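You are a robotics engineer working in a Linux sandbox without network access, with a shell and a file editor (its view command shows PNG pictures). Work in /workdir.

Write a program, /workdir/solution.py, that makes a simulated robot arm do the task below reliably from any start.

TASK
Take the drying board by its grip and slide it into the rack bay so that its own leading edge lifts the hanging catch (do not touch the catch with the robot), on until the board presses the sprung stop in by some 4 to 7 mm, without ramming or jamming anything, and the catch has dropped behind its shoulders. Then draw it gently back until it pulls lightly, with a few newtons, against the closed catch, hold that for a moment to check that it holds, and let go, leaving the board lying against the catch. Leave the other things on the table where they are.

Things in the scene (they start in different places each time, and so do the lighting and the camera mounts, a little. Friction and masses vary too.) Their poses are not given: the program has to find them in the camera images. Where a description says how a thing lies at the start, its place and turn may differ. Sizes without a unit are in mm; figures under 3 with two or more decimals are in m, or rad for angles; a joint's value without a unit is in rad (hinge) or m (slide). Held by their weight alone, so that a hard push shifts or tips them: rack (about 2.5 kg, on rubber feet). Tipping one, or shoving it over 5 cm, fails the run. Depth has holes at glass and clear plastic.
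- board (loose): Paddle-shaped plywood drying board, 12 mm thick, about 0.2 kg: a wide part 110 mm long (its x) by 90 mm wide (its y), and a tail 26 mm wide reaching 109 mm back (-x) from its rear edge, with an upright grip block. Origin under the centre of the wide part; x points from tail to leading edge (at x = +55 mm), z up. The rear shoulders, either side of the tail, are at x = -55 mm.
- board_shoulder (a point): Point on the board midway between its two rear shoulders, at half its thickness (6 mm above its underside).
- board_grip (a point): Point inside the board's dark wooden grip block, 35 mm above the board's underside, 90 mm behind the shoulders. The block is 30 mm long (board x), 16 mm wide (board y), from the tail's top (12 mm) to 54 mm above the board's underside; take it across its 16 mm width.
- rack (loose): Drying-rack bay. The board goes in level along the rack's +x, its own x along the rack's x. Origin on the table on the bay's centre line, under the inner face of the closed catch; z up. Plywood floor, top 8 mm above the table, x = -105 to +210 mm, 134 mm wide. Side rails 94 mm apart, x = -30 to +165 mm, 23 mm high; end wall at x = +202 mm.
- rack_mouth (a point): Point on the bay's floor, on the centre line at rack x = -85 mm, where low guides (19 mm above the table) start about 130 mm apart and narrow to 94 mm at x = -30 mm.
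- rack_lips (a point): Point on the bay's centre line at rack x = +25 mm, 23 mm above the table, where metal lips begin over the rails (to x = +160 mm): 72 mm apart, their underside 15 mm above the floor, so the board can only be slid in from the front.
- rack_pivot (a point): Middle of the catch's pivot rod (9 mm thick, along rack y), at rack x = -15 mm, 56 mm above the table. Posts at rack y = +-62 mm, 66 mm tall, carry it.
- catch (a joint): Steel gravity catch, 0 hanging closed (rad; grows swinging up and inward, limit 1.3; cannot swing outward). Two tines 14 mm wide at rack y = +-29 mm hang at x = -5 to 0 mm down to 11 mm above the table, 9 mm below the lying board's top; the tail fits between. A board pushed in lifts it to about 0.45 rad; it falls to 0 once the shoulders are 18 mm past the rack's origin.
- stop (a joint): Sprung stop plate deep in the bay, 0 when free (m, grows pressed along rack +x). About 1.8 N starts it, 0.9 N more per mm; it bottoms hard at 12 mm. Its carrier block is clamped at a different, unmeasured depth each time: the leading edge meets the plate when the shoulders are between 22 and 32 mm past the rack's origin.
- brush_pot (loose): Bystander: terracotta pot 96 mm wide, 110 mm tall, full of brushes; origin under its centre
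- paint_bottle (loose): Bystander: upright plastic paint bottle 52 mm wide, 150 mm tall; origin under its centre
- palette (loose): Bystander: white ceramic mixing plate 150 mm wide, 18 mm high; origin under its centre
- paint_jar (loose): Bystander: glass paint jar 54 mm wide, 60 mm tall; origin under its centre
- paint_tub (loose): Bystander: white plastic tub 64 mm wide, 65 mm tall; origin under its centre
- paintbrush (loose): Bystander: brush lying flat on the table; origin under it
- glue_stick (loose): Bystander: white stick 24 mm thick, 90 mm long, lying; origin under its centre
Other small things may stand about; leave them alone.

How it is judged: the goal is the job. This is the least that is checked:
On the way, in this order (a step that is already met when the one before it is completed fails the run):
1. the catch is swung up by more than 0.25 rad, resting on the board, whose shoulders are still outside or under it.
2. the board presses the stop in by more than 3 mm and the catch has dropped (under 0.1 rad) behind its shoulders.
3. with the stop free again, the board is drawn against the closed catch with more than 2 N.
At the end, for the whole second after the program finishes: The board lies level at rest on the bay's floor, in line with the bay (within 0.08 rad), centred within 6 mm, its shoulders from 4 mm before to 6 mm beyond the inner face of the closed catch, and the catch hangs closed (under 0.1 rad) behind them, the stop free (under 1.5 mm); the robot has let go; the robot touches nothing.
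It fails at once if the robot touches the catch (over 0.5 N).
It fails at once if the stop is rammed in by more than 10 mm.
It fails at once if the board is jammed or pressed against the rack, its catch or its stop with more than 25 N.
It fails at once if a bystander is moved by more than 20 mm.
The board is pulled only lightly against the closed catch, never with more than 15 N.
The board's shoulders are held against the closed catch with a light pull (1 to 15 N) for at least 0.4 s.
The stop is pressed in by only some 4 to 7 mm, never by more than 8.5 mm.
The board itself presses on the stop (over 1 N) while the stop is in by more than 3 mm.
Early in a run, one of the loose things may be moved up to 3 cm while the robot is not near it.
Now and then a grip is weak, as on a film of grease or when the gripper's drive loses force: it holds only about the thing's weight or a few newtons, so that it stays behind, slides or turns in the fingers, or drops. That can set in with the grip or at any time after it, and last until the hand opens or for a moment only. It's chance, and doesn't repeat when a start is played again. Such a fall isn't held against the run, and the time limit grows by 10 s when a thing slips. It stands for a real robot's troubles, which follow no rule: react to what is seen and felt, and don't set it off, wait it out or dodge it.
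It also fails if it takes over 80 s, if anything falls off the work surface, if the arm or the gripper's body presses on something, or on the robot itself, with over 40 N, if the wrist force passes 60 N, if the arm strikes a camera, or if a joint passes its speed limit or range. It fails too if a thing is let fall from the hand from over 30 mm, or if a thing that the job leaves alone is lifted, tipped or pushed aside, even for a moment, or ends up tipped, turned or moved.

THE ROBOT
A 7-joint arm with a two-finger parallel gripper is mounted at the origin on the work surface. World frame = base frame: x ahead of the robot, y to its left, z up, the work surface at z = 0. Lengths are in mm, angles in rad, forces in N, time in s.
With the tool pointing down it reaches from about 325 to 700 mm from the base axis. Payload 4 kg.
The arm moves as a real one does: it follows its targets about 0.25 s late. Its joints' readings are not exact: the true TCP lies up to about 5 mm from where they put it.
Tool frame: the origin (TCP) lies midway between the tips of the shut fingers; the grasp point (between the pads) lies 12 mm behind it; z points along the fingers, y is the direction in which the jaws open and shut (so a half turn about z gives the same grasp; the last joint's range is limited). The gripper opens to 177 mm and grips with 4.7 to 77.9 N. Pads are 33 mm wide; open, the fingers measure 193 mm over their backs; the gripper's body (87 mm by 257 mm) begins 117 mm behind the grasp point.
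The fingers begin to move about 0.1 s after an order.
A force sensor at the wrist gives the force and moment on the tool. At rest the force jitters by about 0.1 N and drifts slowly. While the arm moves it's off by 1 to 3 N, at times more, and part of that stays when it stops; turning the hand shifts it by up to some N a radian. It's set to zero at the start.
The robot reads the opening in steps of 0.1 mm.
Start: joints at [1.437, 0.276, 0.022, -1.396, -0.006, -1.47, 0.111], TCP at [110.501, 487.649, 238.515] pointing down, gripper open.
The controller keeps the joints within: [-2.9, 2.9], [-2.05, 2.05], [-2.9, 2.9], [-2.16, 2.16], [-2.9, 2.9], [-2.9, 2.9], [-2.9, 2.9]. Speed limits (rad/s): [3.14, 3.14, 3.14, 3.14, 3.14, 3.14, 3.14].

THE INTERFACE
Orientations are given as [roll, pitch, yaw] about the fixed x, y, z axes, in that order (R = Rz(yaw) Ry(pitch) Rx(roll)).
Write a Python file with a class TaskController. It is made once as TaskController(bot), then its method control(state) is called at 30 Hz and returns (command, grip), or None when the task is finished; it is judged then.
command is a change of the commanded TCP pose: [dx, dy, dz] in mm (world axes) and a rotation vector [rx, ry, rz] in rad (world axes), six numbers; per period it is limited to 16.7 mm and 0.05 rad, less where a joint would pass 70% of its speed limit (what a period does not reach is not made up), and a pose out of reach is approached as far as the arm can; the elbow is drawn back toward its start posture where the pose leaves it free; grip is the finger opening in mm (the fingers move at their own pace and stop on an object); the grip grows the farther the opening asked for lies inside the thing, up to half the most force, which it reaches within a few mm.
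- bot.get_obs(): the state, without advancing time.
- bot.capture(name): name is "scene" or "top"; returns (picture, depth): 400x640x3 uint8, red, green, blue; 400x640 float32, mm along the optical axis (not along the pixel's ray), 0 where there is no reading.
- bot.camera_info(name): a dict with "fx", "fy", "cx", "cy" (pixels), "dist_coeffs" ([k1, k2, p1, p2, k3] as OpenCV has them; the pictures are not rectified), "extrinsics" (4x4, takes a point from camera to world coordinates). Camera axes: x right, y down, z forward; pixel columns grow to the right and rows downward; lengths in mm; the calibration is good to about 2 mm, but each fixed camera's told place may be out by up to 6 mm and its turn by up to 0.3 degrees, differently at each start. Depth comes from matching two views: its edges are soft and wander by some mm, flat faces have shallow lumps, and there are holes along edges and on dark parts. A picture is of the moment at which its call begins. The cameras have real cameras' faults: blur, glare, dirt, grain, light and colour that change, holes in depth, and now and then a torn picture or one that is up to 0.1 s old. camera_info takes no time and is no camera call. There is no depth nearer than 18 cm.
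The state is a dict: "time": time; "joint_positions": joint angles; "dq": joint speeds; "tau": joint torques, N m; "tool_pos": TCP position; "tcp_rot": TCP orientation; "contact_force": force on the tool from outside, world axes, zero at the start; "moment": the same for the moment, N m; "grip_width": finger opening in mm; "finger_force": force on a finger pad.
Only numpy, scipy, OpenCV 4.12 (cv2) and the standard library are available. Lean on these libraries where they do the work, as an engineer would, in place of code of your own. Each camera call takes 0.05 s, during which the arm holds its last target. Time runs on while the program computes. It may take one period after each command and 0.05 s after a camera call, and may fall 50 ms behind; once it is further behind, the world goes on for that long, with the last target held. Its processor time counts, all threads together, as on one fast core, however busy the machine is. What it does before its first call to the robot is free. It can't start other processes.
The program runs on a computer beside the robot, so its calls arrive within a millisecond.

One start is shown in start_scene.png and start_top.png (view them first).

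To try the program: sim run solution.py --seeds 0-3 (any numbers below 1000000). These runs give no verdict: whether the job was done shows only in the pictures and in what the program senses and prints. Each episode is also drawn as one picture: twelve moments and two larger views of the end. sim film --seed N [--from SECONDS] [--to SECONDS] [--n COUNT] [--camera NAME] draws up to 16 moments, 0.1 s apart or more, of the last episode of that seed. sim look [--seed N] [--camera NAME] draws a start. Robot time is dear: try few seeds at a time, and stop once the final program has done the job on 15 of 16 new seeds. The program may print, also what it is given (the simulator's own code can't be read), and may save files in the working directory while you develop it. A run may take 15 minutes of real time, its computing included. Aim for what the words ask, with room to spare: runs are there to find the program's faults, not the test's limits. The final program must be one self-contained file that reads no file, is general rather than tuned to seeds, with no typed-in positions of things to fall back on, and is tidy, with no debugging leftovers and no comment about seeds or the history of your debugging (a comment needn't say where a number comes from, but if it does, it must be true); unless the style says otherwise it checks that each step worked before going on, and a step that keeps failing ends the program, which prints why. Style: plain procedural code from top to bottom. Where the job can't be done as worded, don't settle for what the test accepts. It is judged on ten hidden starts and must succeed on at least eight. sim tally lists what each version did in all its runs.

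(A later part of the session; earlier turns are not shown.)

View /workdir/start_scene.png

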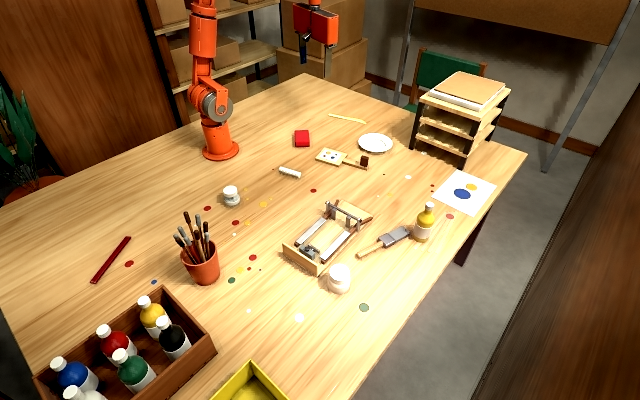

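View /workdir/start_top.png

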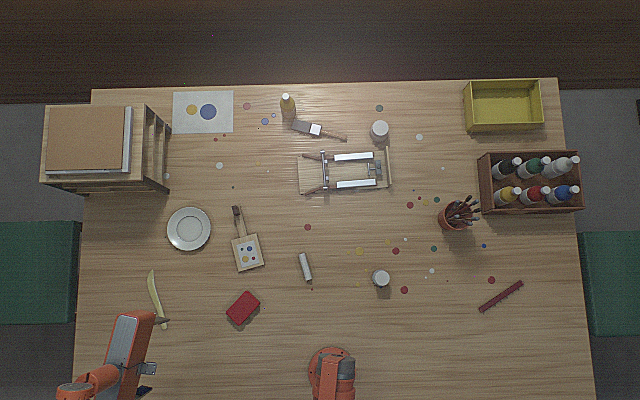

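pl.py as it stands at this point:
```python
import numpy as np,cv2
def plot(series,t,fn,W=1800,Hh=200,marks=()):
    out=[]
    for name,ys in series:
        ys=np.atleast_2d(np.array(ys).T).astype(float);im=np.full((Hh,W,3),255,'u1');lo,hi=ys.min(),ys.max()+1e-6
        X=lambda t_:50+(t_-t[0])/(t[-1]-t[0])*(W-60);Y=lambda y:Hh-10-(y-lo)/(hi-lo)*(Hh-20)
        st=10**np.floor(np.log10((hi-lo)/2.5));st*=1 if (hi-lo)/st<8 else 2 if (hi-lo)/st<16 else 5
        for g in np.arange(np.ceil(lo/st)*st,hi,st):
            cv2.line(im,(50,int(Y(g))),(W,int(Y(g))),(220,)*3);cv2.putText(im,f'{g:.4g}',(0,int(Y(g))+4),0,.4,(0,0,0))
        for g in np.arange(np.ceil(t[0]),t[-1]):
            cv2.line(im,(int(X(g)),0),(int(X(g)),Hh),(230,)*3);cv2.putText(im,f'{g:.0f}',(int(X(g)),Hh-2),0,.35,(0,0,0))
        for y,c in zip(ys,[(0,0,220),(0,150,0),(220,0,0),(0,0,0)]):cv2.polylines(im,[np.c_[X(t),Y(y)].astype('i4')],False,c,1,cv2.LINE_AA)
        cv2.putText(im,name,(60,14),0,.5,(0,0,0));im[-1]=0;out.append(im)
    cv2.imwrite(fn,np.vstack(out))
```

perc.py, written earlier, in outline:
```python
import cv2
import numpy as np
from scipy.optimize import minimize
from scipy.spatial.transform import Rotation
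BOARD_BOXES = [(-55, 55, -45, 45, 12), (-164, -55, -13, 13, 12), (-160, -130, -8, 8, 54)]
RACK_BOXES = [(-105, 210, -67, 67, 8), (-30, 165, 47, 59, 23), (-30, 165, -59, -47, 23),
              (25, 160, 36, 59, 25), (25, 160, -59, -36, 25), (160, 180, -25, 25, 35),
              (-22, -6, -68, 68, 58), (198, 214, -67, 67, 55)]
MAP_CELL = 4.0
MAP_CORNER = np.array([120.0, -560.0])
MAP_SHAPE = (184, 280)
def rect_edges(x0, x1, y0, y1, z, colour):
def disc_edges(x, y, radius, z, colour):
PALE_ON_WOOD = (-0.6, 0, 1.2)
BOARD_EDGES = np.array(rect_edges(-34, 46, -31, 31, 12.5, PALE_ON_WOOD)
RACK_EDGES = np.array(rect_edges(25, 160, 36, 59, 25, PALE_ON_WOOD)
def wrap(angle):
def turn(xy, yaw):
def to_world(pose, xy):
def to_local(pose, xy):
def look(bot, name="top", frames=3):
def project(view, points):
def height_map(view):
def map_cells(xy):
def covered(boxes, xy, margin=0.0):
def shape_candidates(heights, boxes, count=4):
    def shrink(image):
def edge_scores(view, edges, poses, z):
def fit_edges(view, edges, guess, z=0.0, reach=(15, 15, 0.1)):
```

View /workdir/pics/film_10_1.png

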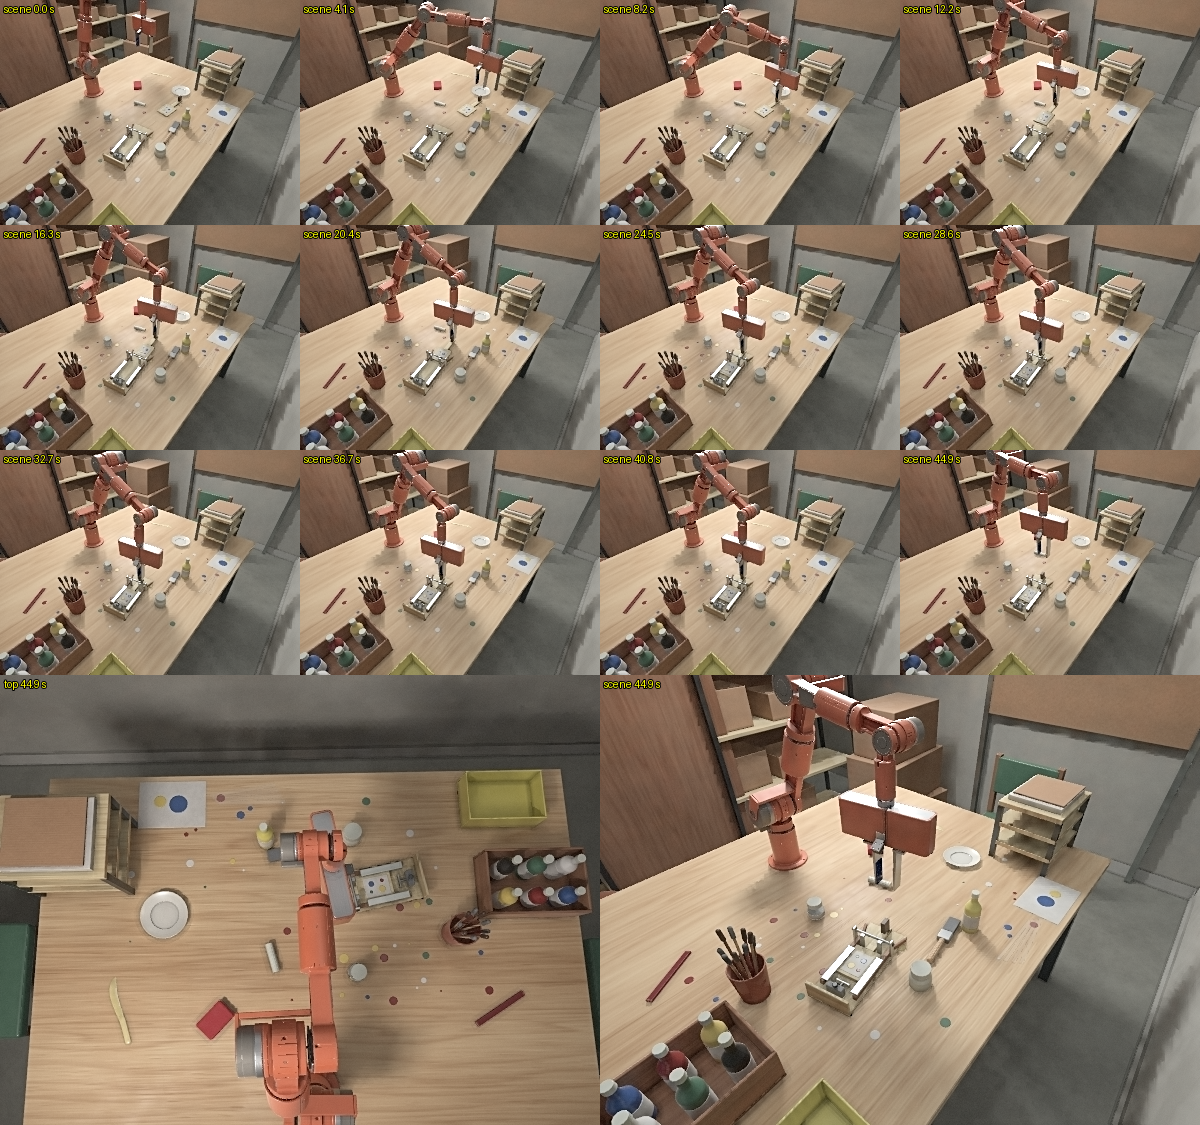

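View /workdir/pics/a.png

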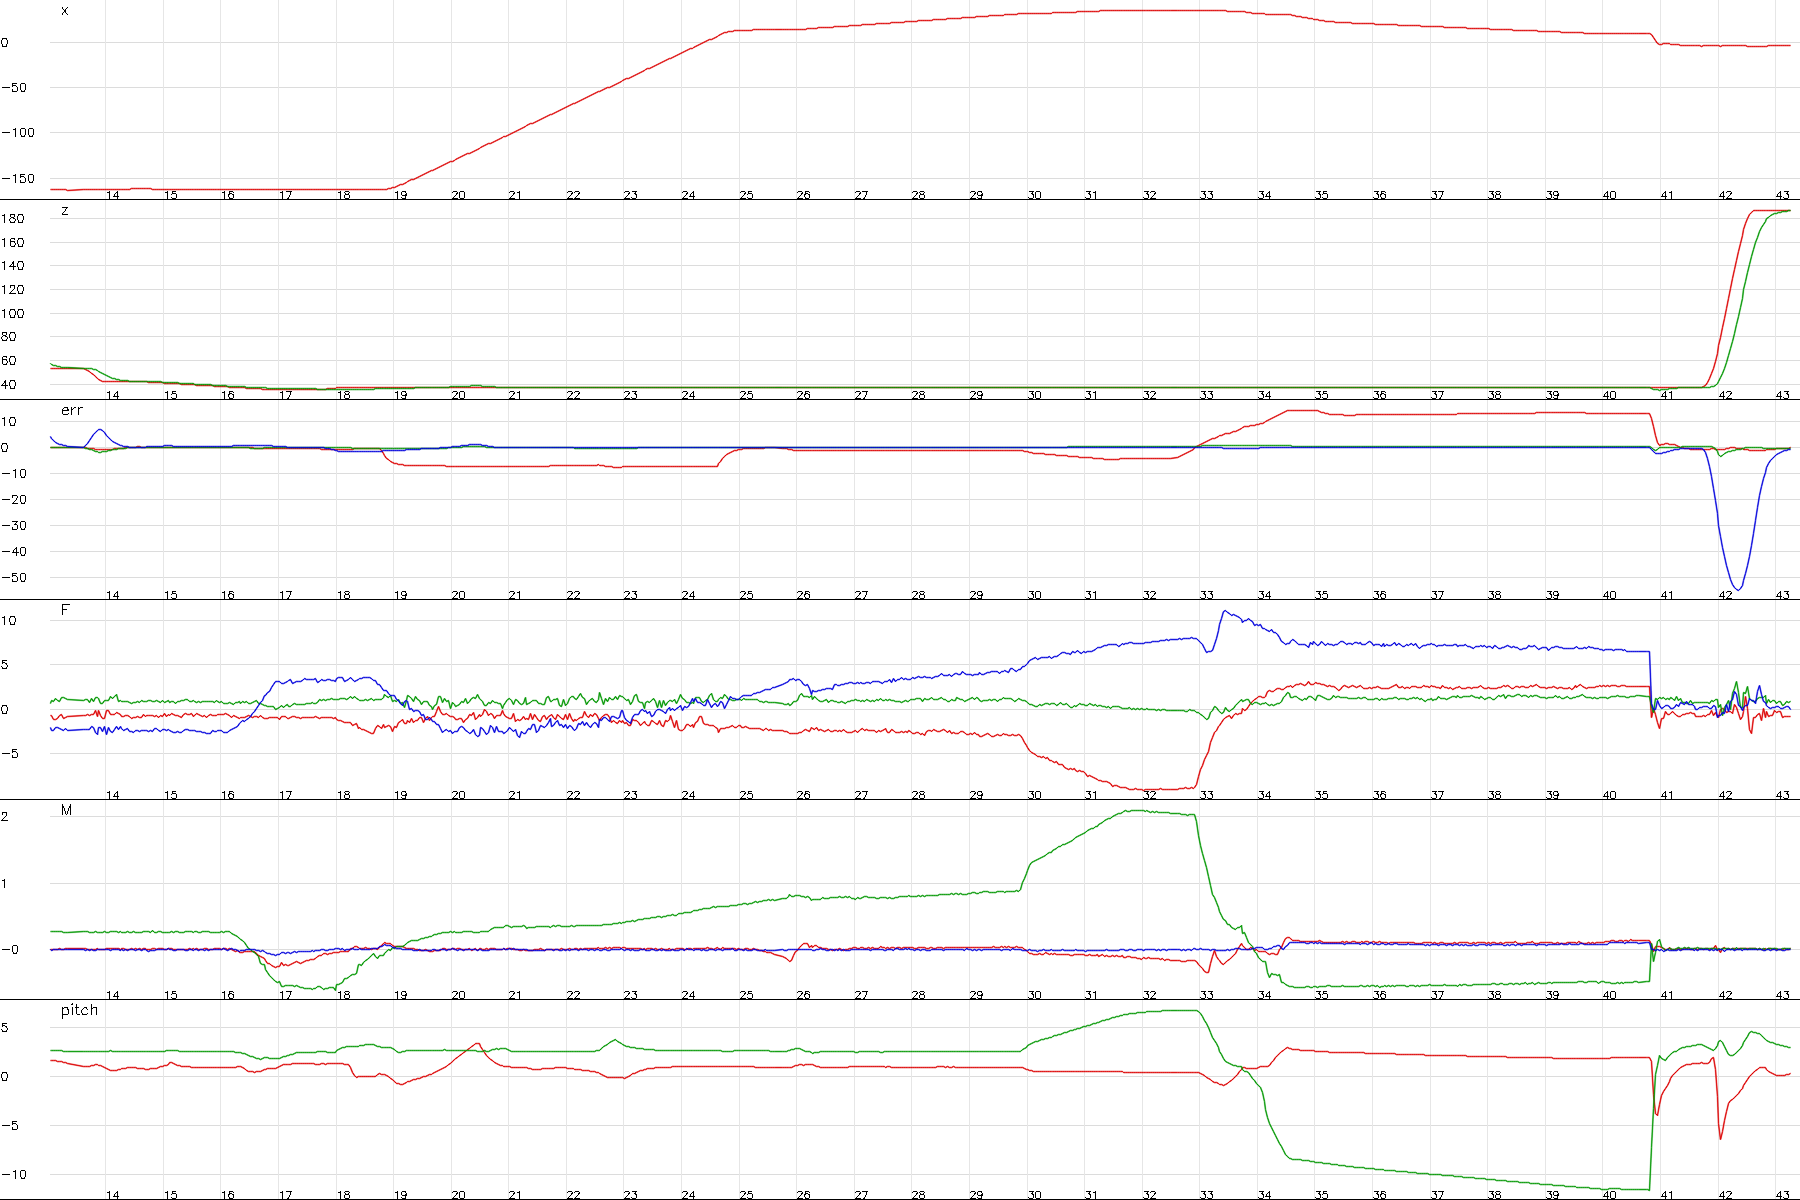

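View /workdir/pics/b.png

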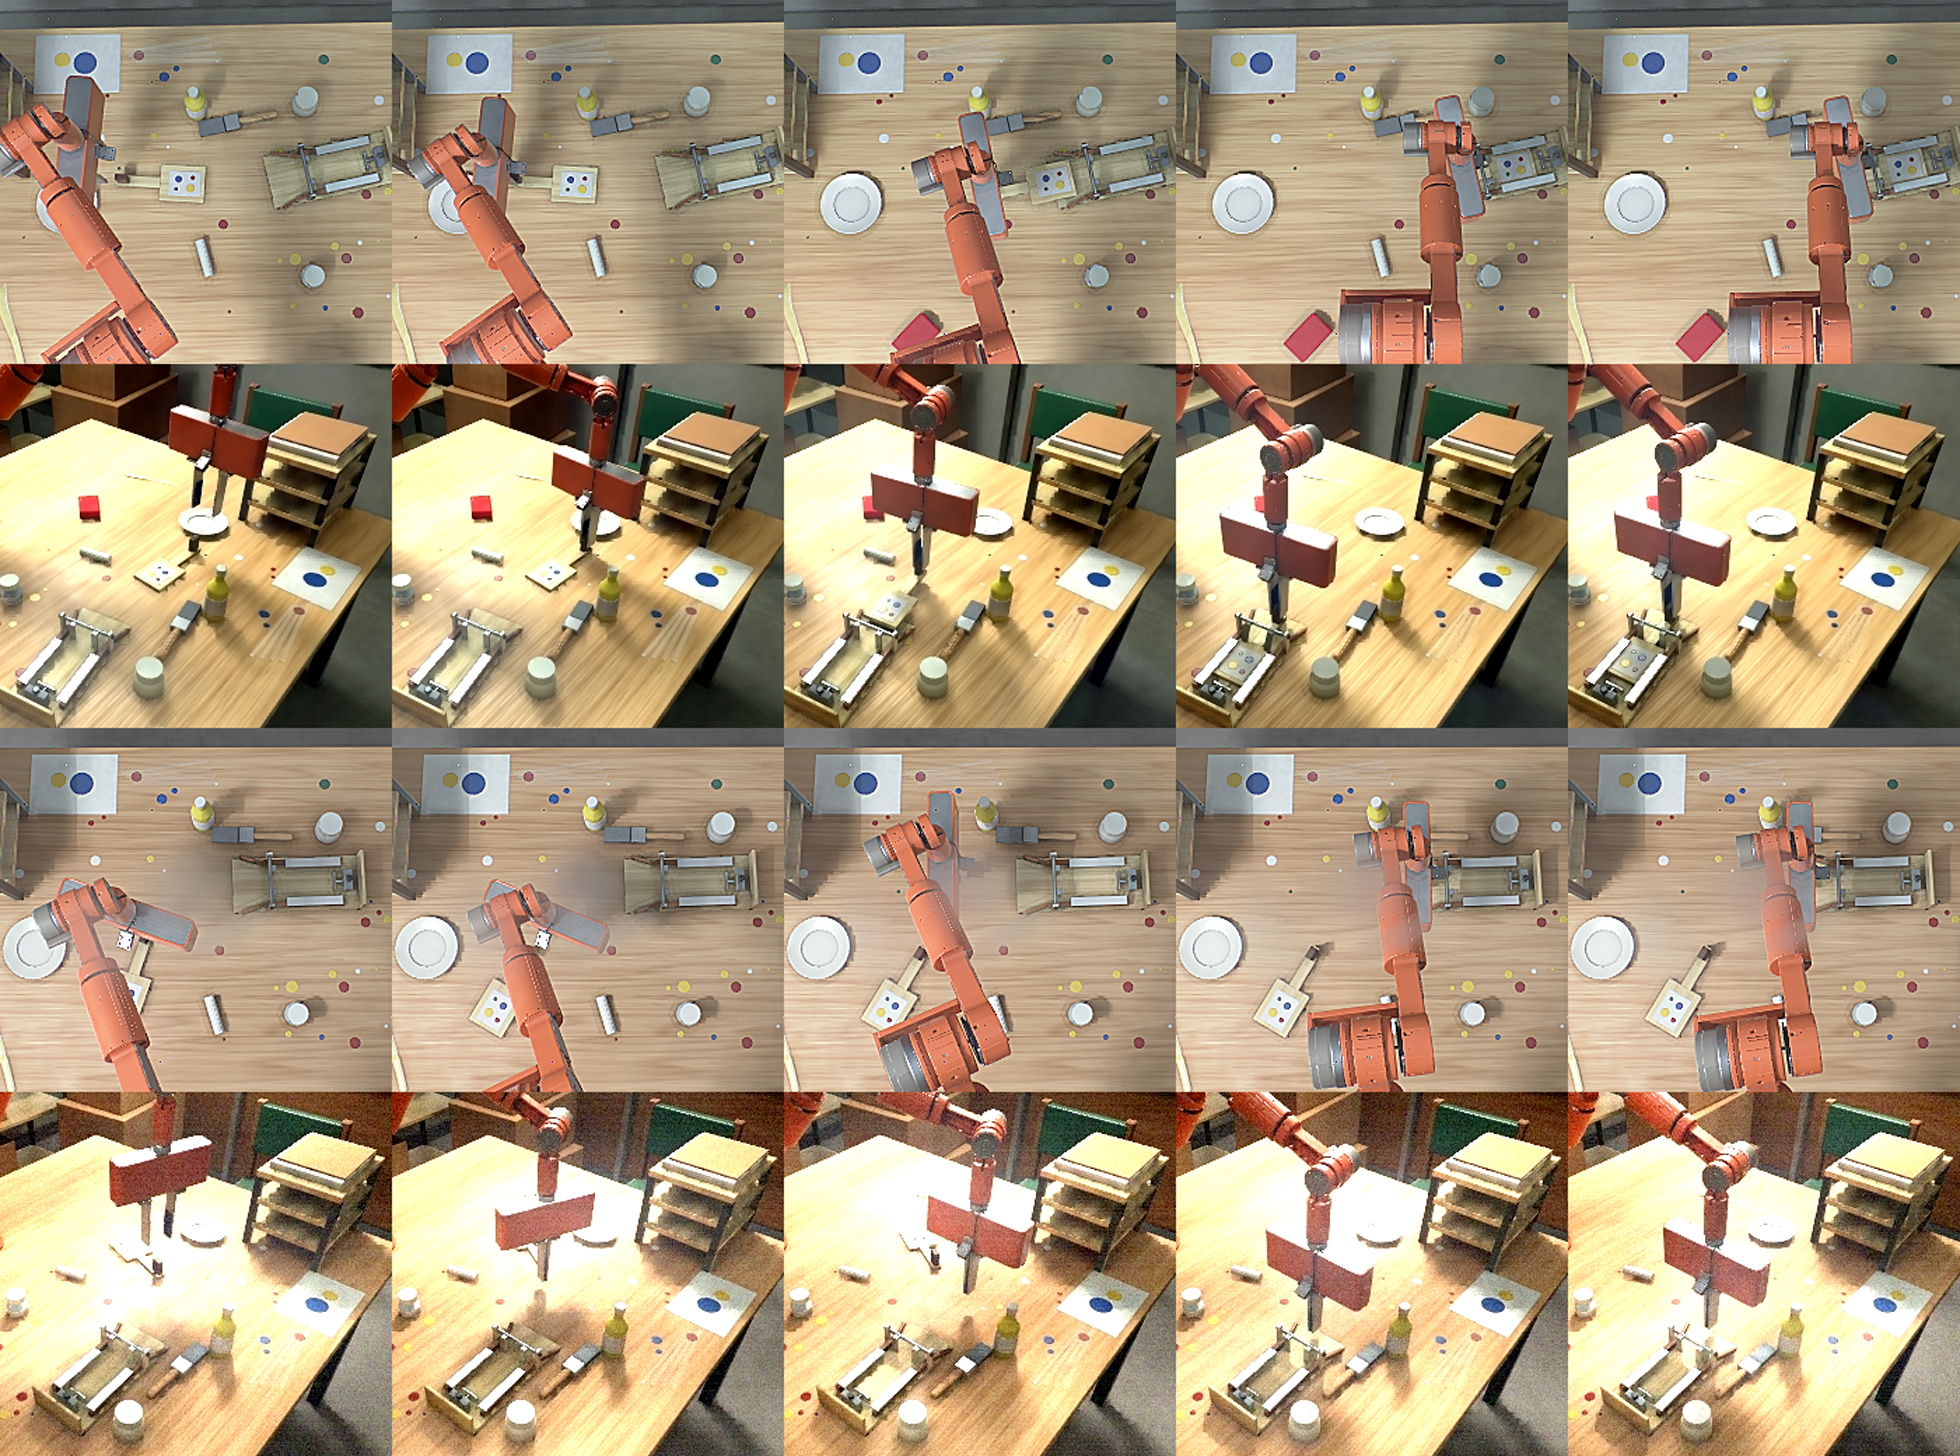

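```bash
cd /workdir; cat > t3.py <<'E'
from pl import *;from perc import *;import pickle
np.set_printoptions(precision=3,suppress=True,linewidth=200)
L,P,r=pickle.load(open('log_581.pkl','rb'));L0=L;L=[l for l in L if 26<l[2]['time']<41.7]
t=np.array([l[2]['time'] for l in L]);R=Rotation.from_euler('z',r[2]).as_matrix();g=lambda k:np.array([l[2][k] for l in L])
c=np.array([l[1] for l in L]);q=g('joint_positions');tau=g('tau');tau=tau-tau[0];q=1000*(q-q[0])
plot([('x',np.c_[((g('tool_pos')-np.r_[r[:2],0])@R)[:,0]+92,((c+(2.35,-1.4,0)-np.r_[r[:2],0])@R)[:,0]+92]),('F',g('contact_force')@R),('q1357',q[:,::2]),('q246',q[:,1::2]),('tau1357',tau[:,::2]),('tau246',tau[:,1::2])],t,'pics/a.png')
for l in L0:
    s=l[2]
    if 6.6<s['time']<8.0: print(round(s['time'],2),s['tool_pos']-l[1],s['contact_force'],s['moment'],round(s['grip_width'],1),round(s['finger_force'],1))
L,P,r=pickle.load(open('log_361.pkl','rb'))
print([(round(l[2]['time'],1),l[2]['contact_force'].round(),l[2]['tool_pos'].round()) for l in L if np.linalg.norm(l[2]['contact_force'])>12])
cv2.imwrite('pics/b.png',np.hstack([cv2.resize(pickle.load(open('log_581.pkl','rb'))[1][k]['scene'][0][a:a+150,b:b+120,::-1],None,fx=5,fy=5,interpolation=cv2.INTER_CUBIC) for k,a,b in(('hover',40,330),('in',110,290),('end',50,290))]))
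E
python3 t3.py
```

View /workdir/pics/a.png

View /workdir/pics/b.png

```text
6.63 [ 2.917 -1.963  3.418] [0.524 0.206 0.067] [-0.004  0.005 -0.001] 60.0 0.0
6.67 [ 2.903 -2.078  3.204] [0.277 0.173 0.272] [-0.002  0.004 -0.007] 60.0 0.0
6.7 [ 2.885 -2.182  3.033] [ 0.043 -0.097  0.223] [ 0.011  0.008 -0.003] 60.0 0.0
6.73 [ 2.873 -2.294  2.896] [0.266 0.008 0.306] [0.005 0.001 0.002] 60.0 0.0
6.77 [ 2.819 -2.293  2.776] [0.27  0.282 0.198] [ 0.025  0.02  -0.01 ] 60.0 0.0
6.8 [ 2.822 -2.315  2.664] [ 0.267  0.457 -0.291] [-0.01  -0.007  0.003] 60.0 0.0
6.83 [ 2.813 -2.292  2.579] [ 0.352  0.41  -0.263] [ 0.006 -0.005 -0.015] 60.0 0.0
6.87 [ 2.788 -2.231  2.505] [0.619 0.513 0.049] [-0.008 -0.004  0.005] 60.0 0.0
6.9 [ 2.729 -2.128  2.422] [ 0.413  0.34  -0.053] [ 0.002 -0.007 -0.003] 60.0 0.0
6.93 [ 2.656 -2.001  2.353] [0.026 0.481 0.032] [-0.004 -0.003 -0.01 ] 60.0 0.0
6.97 [ 2.588 -1.886  2.282] [0.217 0.556 0.359] [ 0.005  0.015 -0.008] 57.8 0.0
7.0 [ 2.53  -1.791  2.221] [0.409 0.388 0.092] [0.008 0.01  0.002] 53.2 0.0
7.03 [ 2.484 -1.719  2.166] [0.614 0.412 0.124] [ 0.017  0.01  -0.009] 47.6 0.0
7.07 [ 2.45  -1.662  2.118] [0.625 0.296 0.067] [ 0.01   0.014 -0.014] 41.5 0.0
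7.1 [ 2.42  -1.622  2.069] [0.423 0.398 0.134] [ 0.011  0.004 -0.008] 35.1 0.0
7.13 [ 2.388 -1.591  2.019] [0.381 0.523 0.289] [ 0.003  0.005 -0.017] 28.5 0.0
7.17 [ 2.367 -1.568  1.978] [0.382 0.443 0.062] [ 0.005 -0.006 -0.002] 21.9 0.0
7.2 [ 2.564 -1.533  1.952] [-2.089  1.204  1.561] [ 0.032 -0.206  0.593] 16.0 40.1
7.23 [ 2.681 -1.533  1.973] [ 0.793  0.449 -0.825] [ 0.149  0.147 -0.13 ] 15.9 38.9
7.27 [ 2.359 -1.692  1.945] [ 0.657 -0.061  0.739] [-0.016 -0.027 -0.018] 15.9 38.8
7.3 [ 2.321 -1.669  1.942] [0.306 0.013 0.707] [ 0.043  0.08  -0.039] 15.9 38.8
7.33 [ 2.273 -1.657  1.942] [0.043 0.324 1.077] [ 0.089  0.114 -0.05 ] 15.9 38.8
7.37 [ 2.221 -1.643  1.937] [-0.072  0.334  1.912] [ 0.093  0.106 -0.067] 15.9 38.8
7.4 [ 2.169 -1.636  1.928] [0.144 0.248 2.261] [ 0.11   0.117 -0.069] 15.9 38.8
7.43 [ 2.128 -1.632  1.925] [0.194 0.481 2.709] [ 0.122  0.12  -0.069] 15.9 38.8
7.47 [ 2.093 -1.628  1.924] [0.205 0.32  3.177] [ 0.118  0.134 -0.076] 15.9 38.8
7.5 [ 2.058 -1.624  1.922] [0.039 0.415 3.426] [ 0.121  0.124 -0.076] 15.9 38.8
7.53 [ 2.028 -1.62   1.915] [-0.022  0.404  3.425] [ 0.118  0.129 -0.073] 15.9 38.8
7.57 [ 2.    -1.611  1.912] [-0.144  0.379  3.826] [ 0.122  0.119 -0.078] 15.9 38.8
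7.6 [ 1.986 -1.613  1.91 ] [0.05  0.488 4.223] [ 0.126  0.122 -0.08 ] 15.9 38.8
7.63 [ 1.966 -1.608  1.906] [-0.049  0.513  4.57 ] [ 0.119  0.124 -0.078] 15.9 38.8
7.67 [ 1.95  -1.61   1.898] [0.018 0.223 4.951] [ 0.132  0.126 -0.083] 15.9 38.8
7.7 [ 1.941 -1.612  1.899] [0.062 0.349 5.383] [ 0.136  0.121 -0.081] 15.9 38.8
7.73 [ 1.934 -1.611  1.895] [-0.146  0.371  5.924] [ 0.098  0.168 -0.096] 15.9 38.8
7.77 [ 1.927 -1.61   1.889] [-0.273  0.229  6.401] [ 0.088  0.219 -0.084] 15.9 38.8
7.8 [ 1.931 -1.607  1.89 ] [-0.511  0.181  6.89 ] [ 0.073  0.261 -0.091] 15.9 38.8
7.83 [ 1.931 -1.603  1.888] [-0.614  0.177  7.066] [ 0.069  0.287 -0.083] 15.9 38.8
7.87 [ 1.933 -1.599  1.884] [-0.707  0.095  7.342] [ 0.04   0.321 -0.094] 15.9 38.8
7.9 [ 1.94  -1.598  1.879] [-0.761  0.012  7.595] [ 0.029  0.334 -0.086] 15.9 38.8
7.93 [ 1.947 -1.59   1.88 ] [-0.785 -0.05   7.928] [ 0.015  0.364 -0.076] 15.9 38.8
7.97 [ 1.958 -1.583  1.882] [-0.745 -0.054  8.123] [ 0.003  0.381 -0.079] 15.9 38.8
[(6.0, array([-0., -3., 26.]), array([516., 204.,  53.])), (6.0, array([-4., -4., 41.]), array([517., 204.,  52.])), (6.0, array([-5., -7., 43.]), array([519., 203.,  52.])), (6.1, array([-2., -6., 47.]), array([522., 203.,  51.])), (6.1, array([ 1., -5., 44.]), array([526., 201.,  51.])), (6.1, array([ 6., -9., 35.]), array([531., 198.,  50.])), (6.2, array([12., -6., 31.]), array([535., 195.,  48.])), (6.2, array([ 15., -10.,  31.]), array([537., 193.,  47.])), (6.2, array([13., -9., 33.]), array([538., 192.,  46.])), (6.3, array([14., -9., 33.]), array([539., 191.,  46.])), (6.3, array([ 15., -10.,  33.]), array([540., 191.,  45.])), (6.3, array([ 15., -10.,  33.]), array([540., 190.,  45.])), (6.4, array([ 16., -10.,  32.]), array([541., 190.,  45.])), (6.4, array([12., -9., 27.]), array([539., 189.,  44.])), (6.4, array([ 8., -8., 17.]), array([537., 190.,  41.]))]
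```

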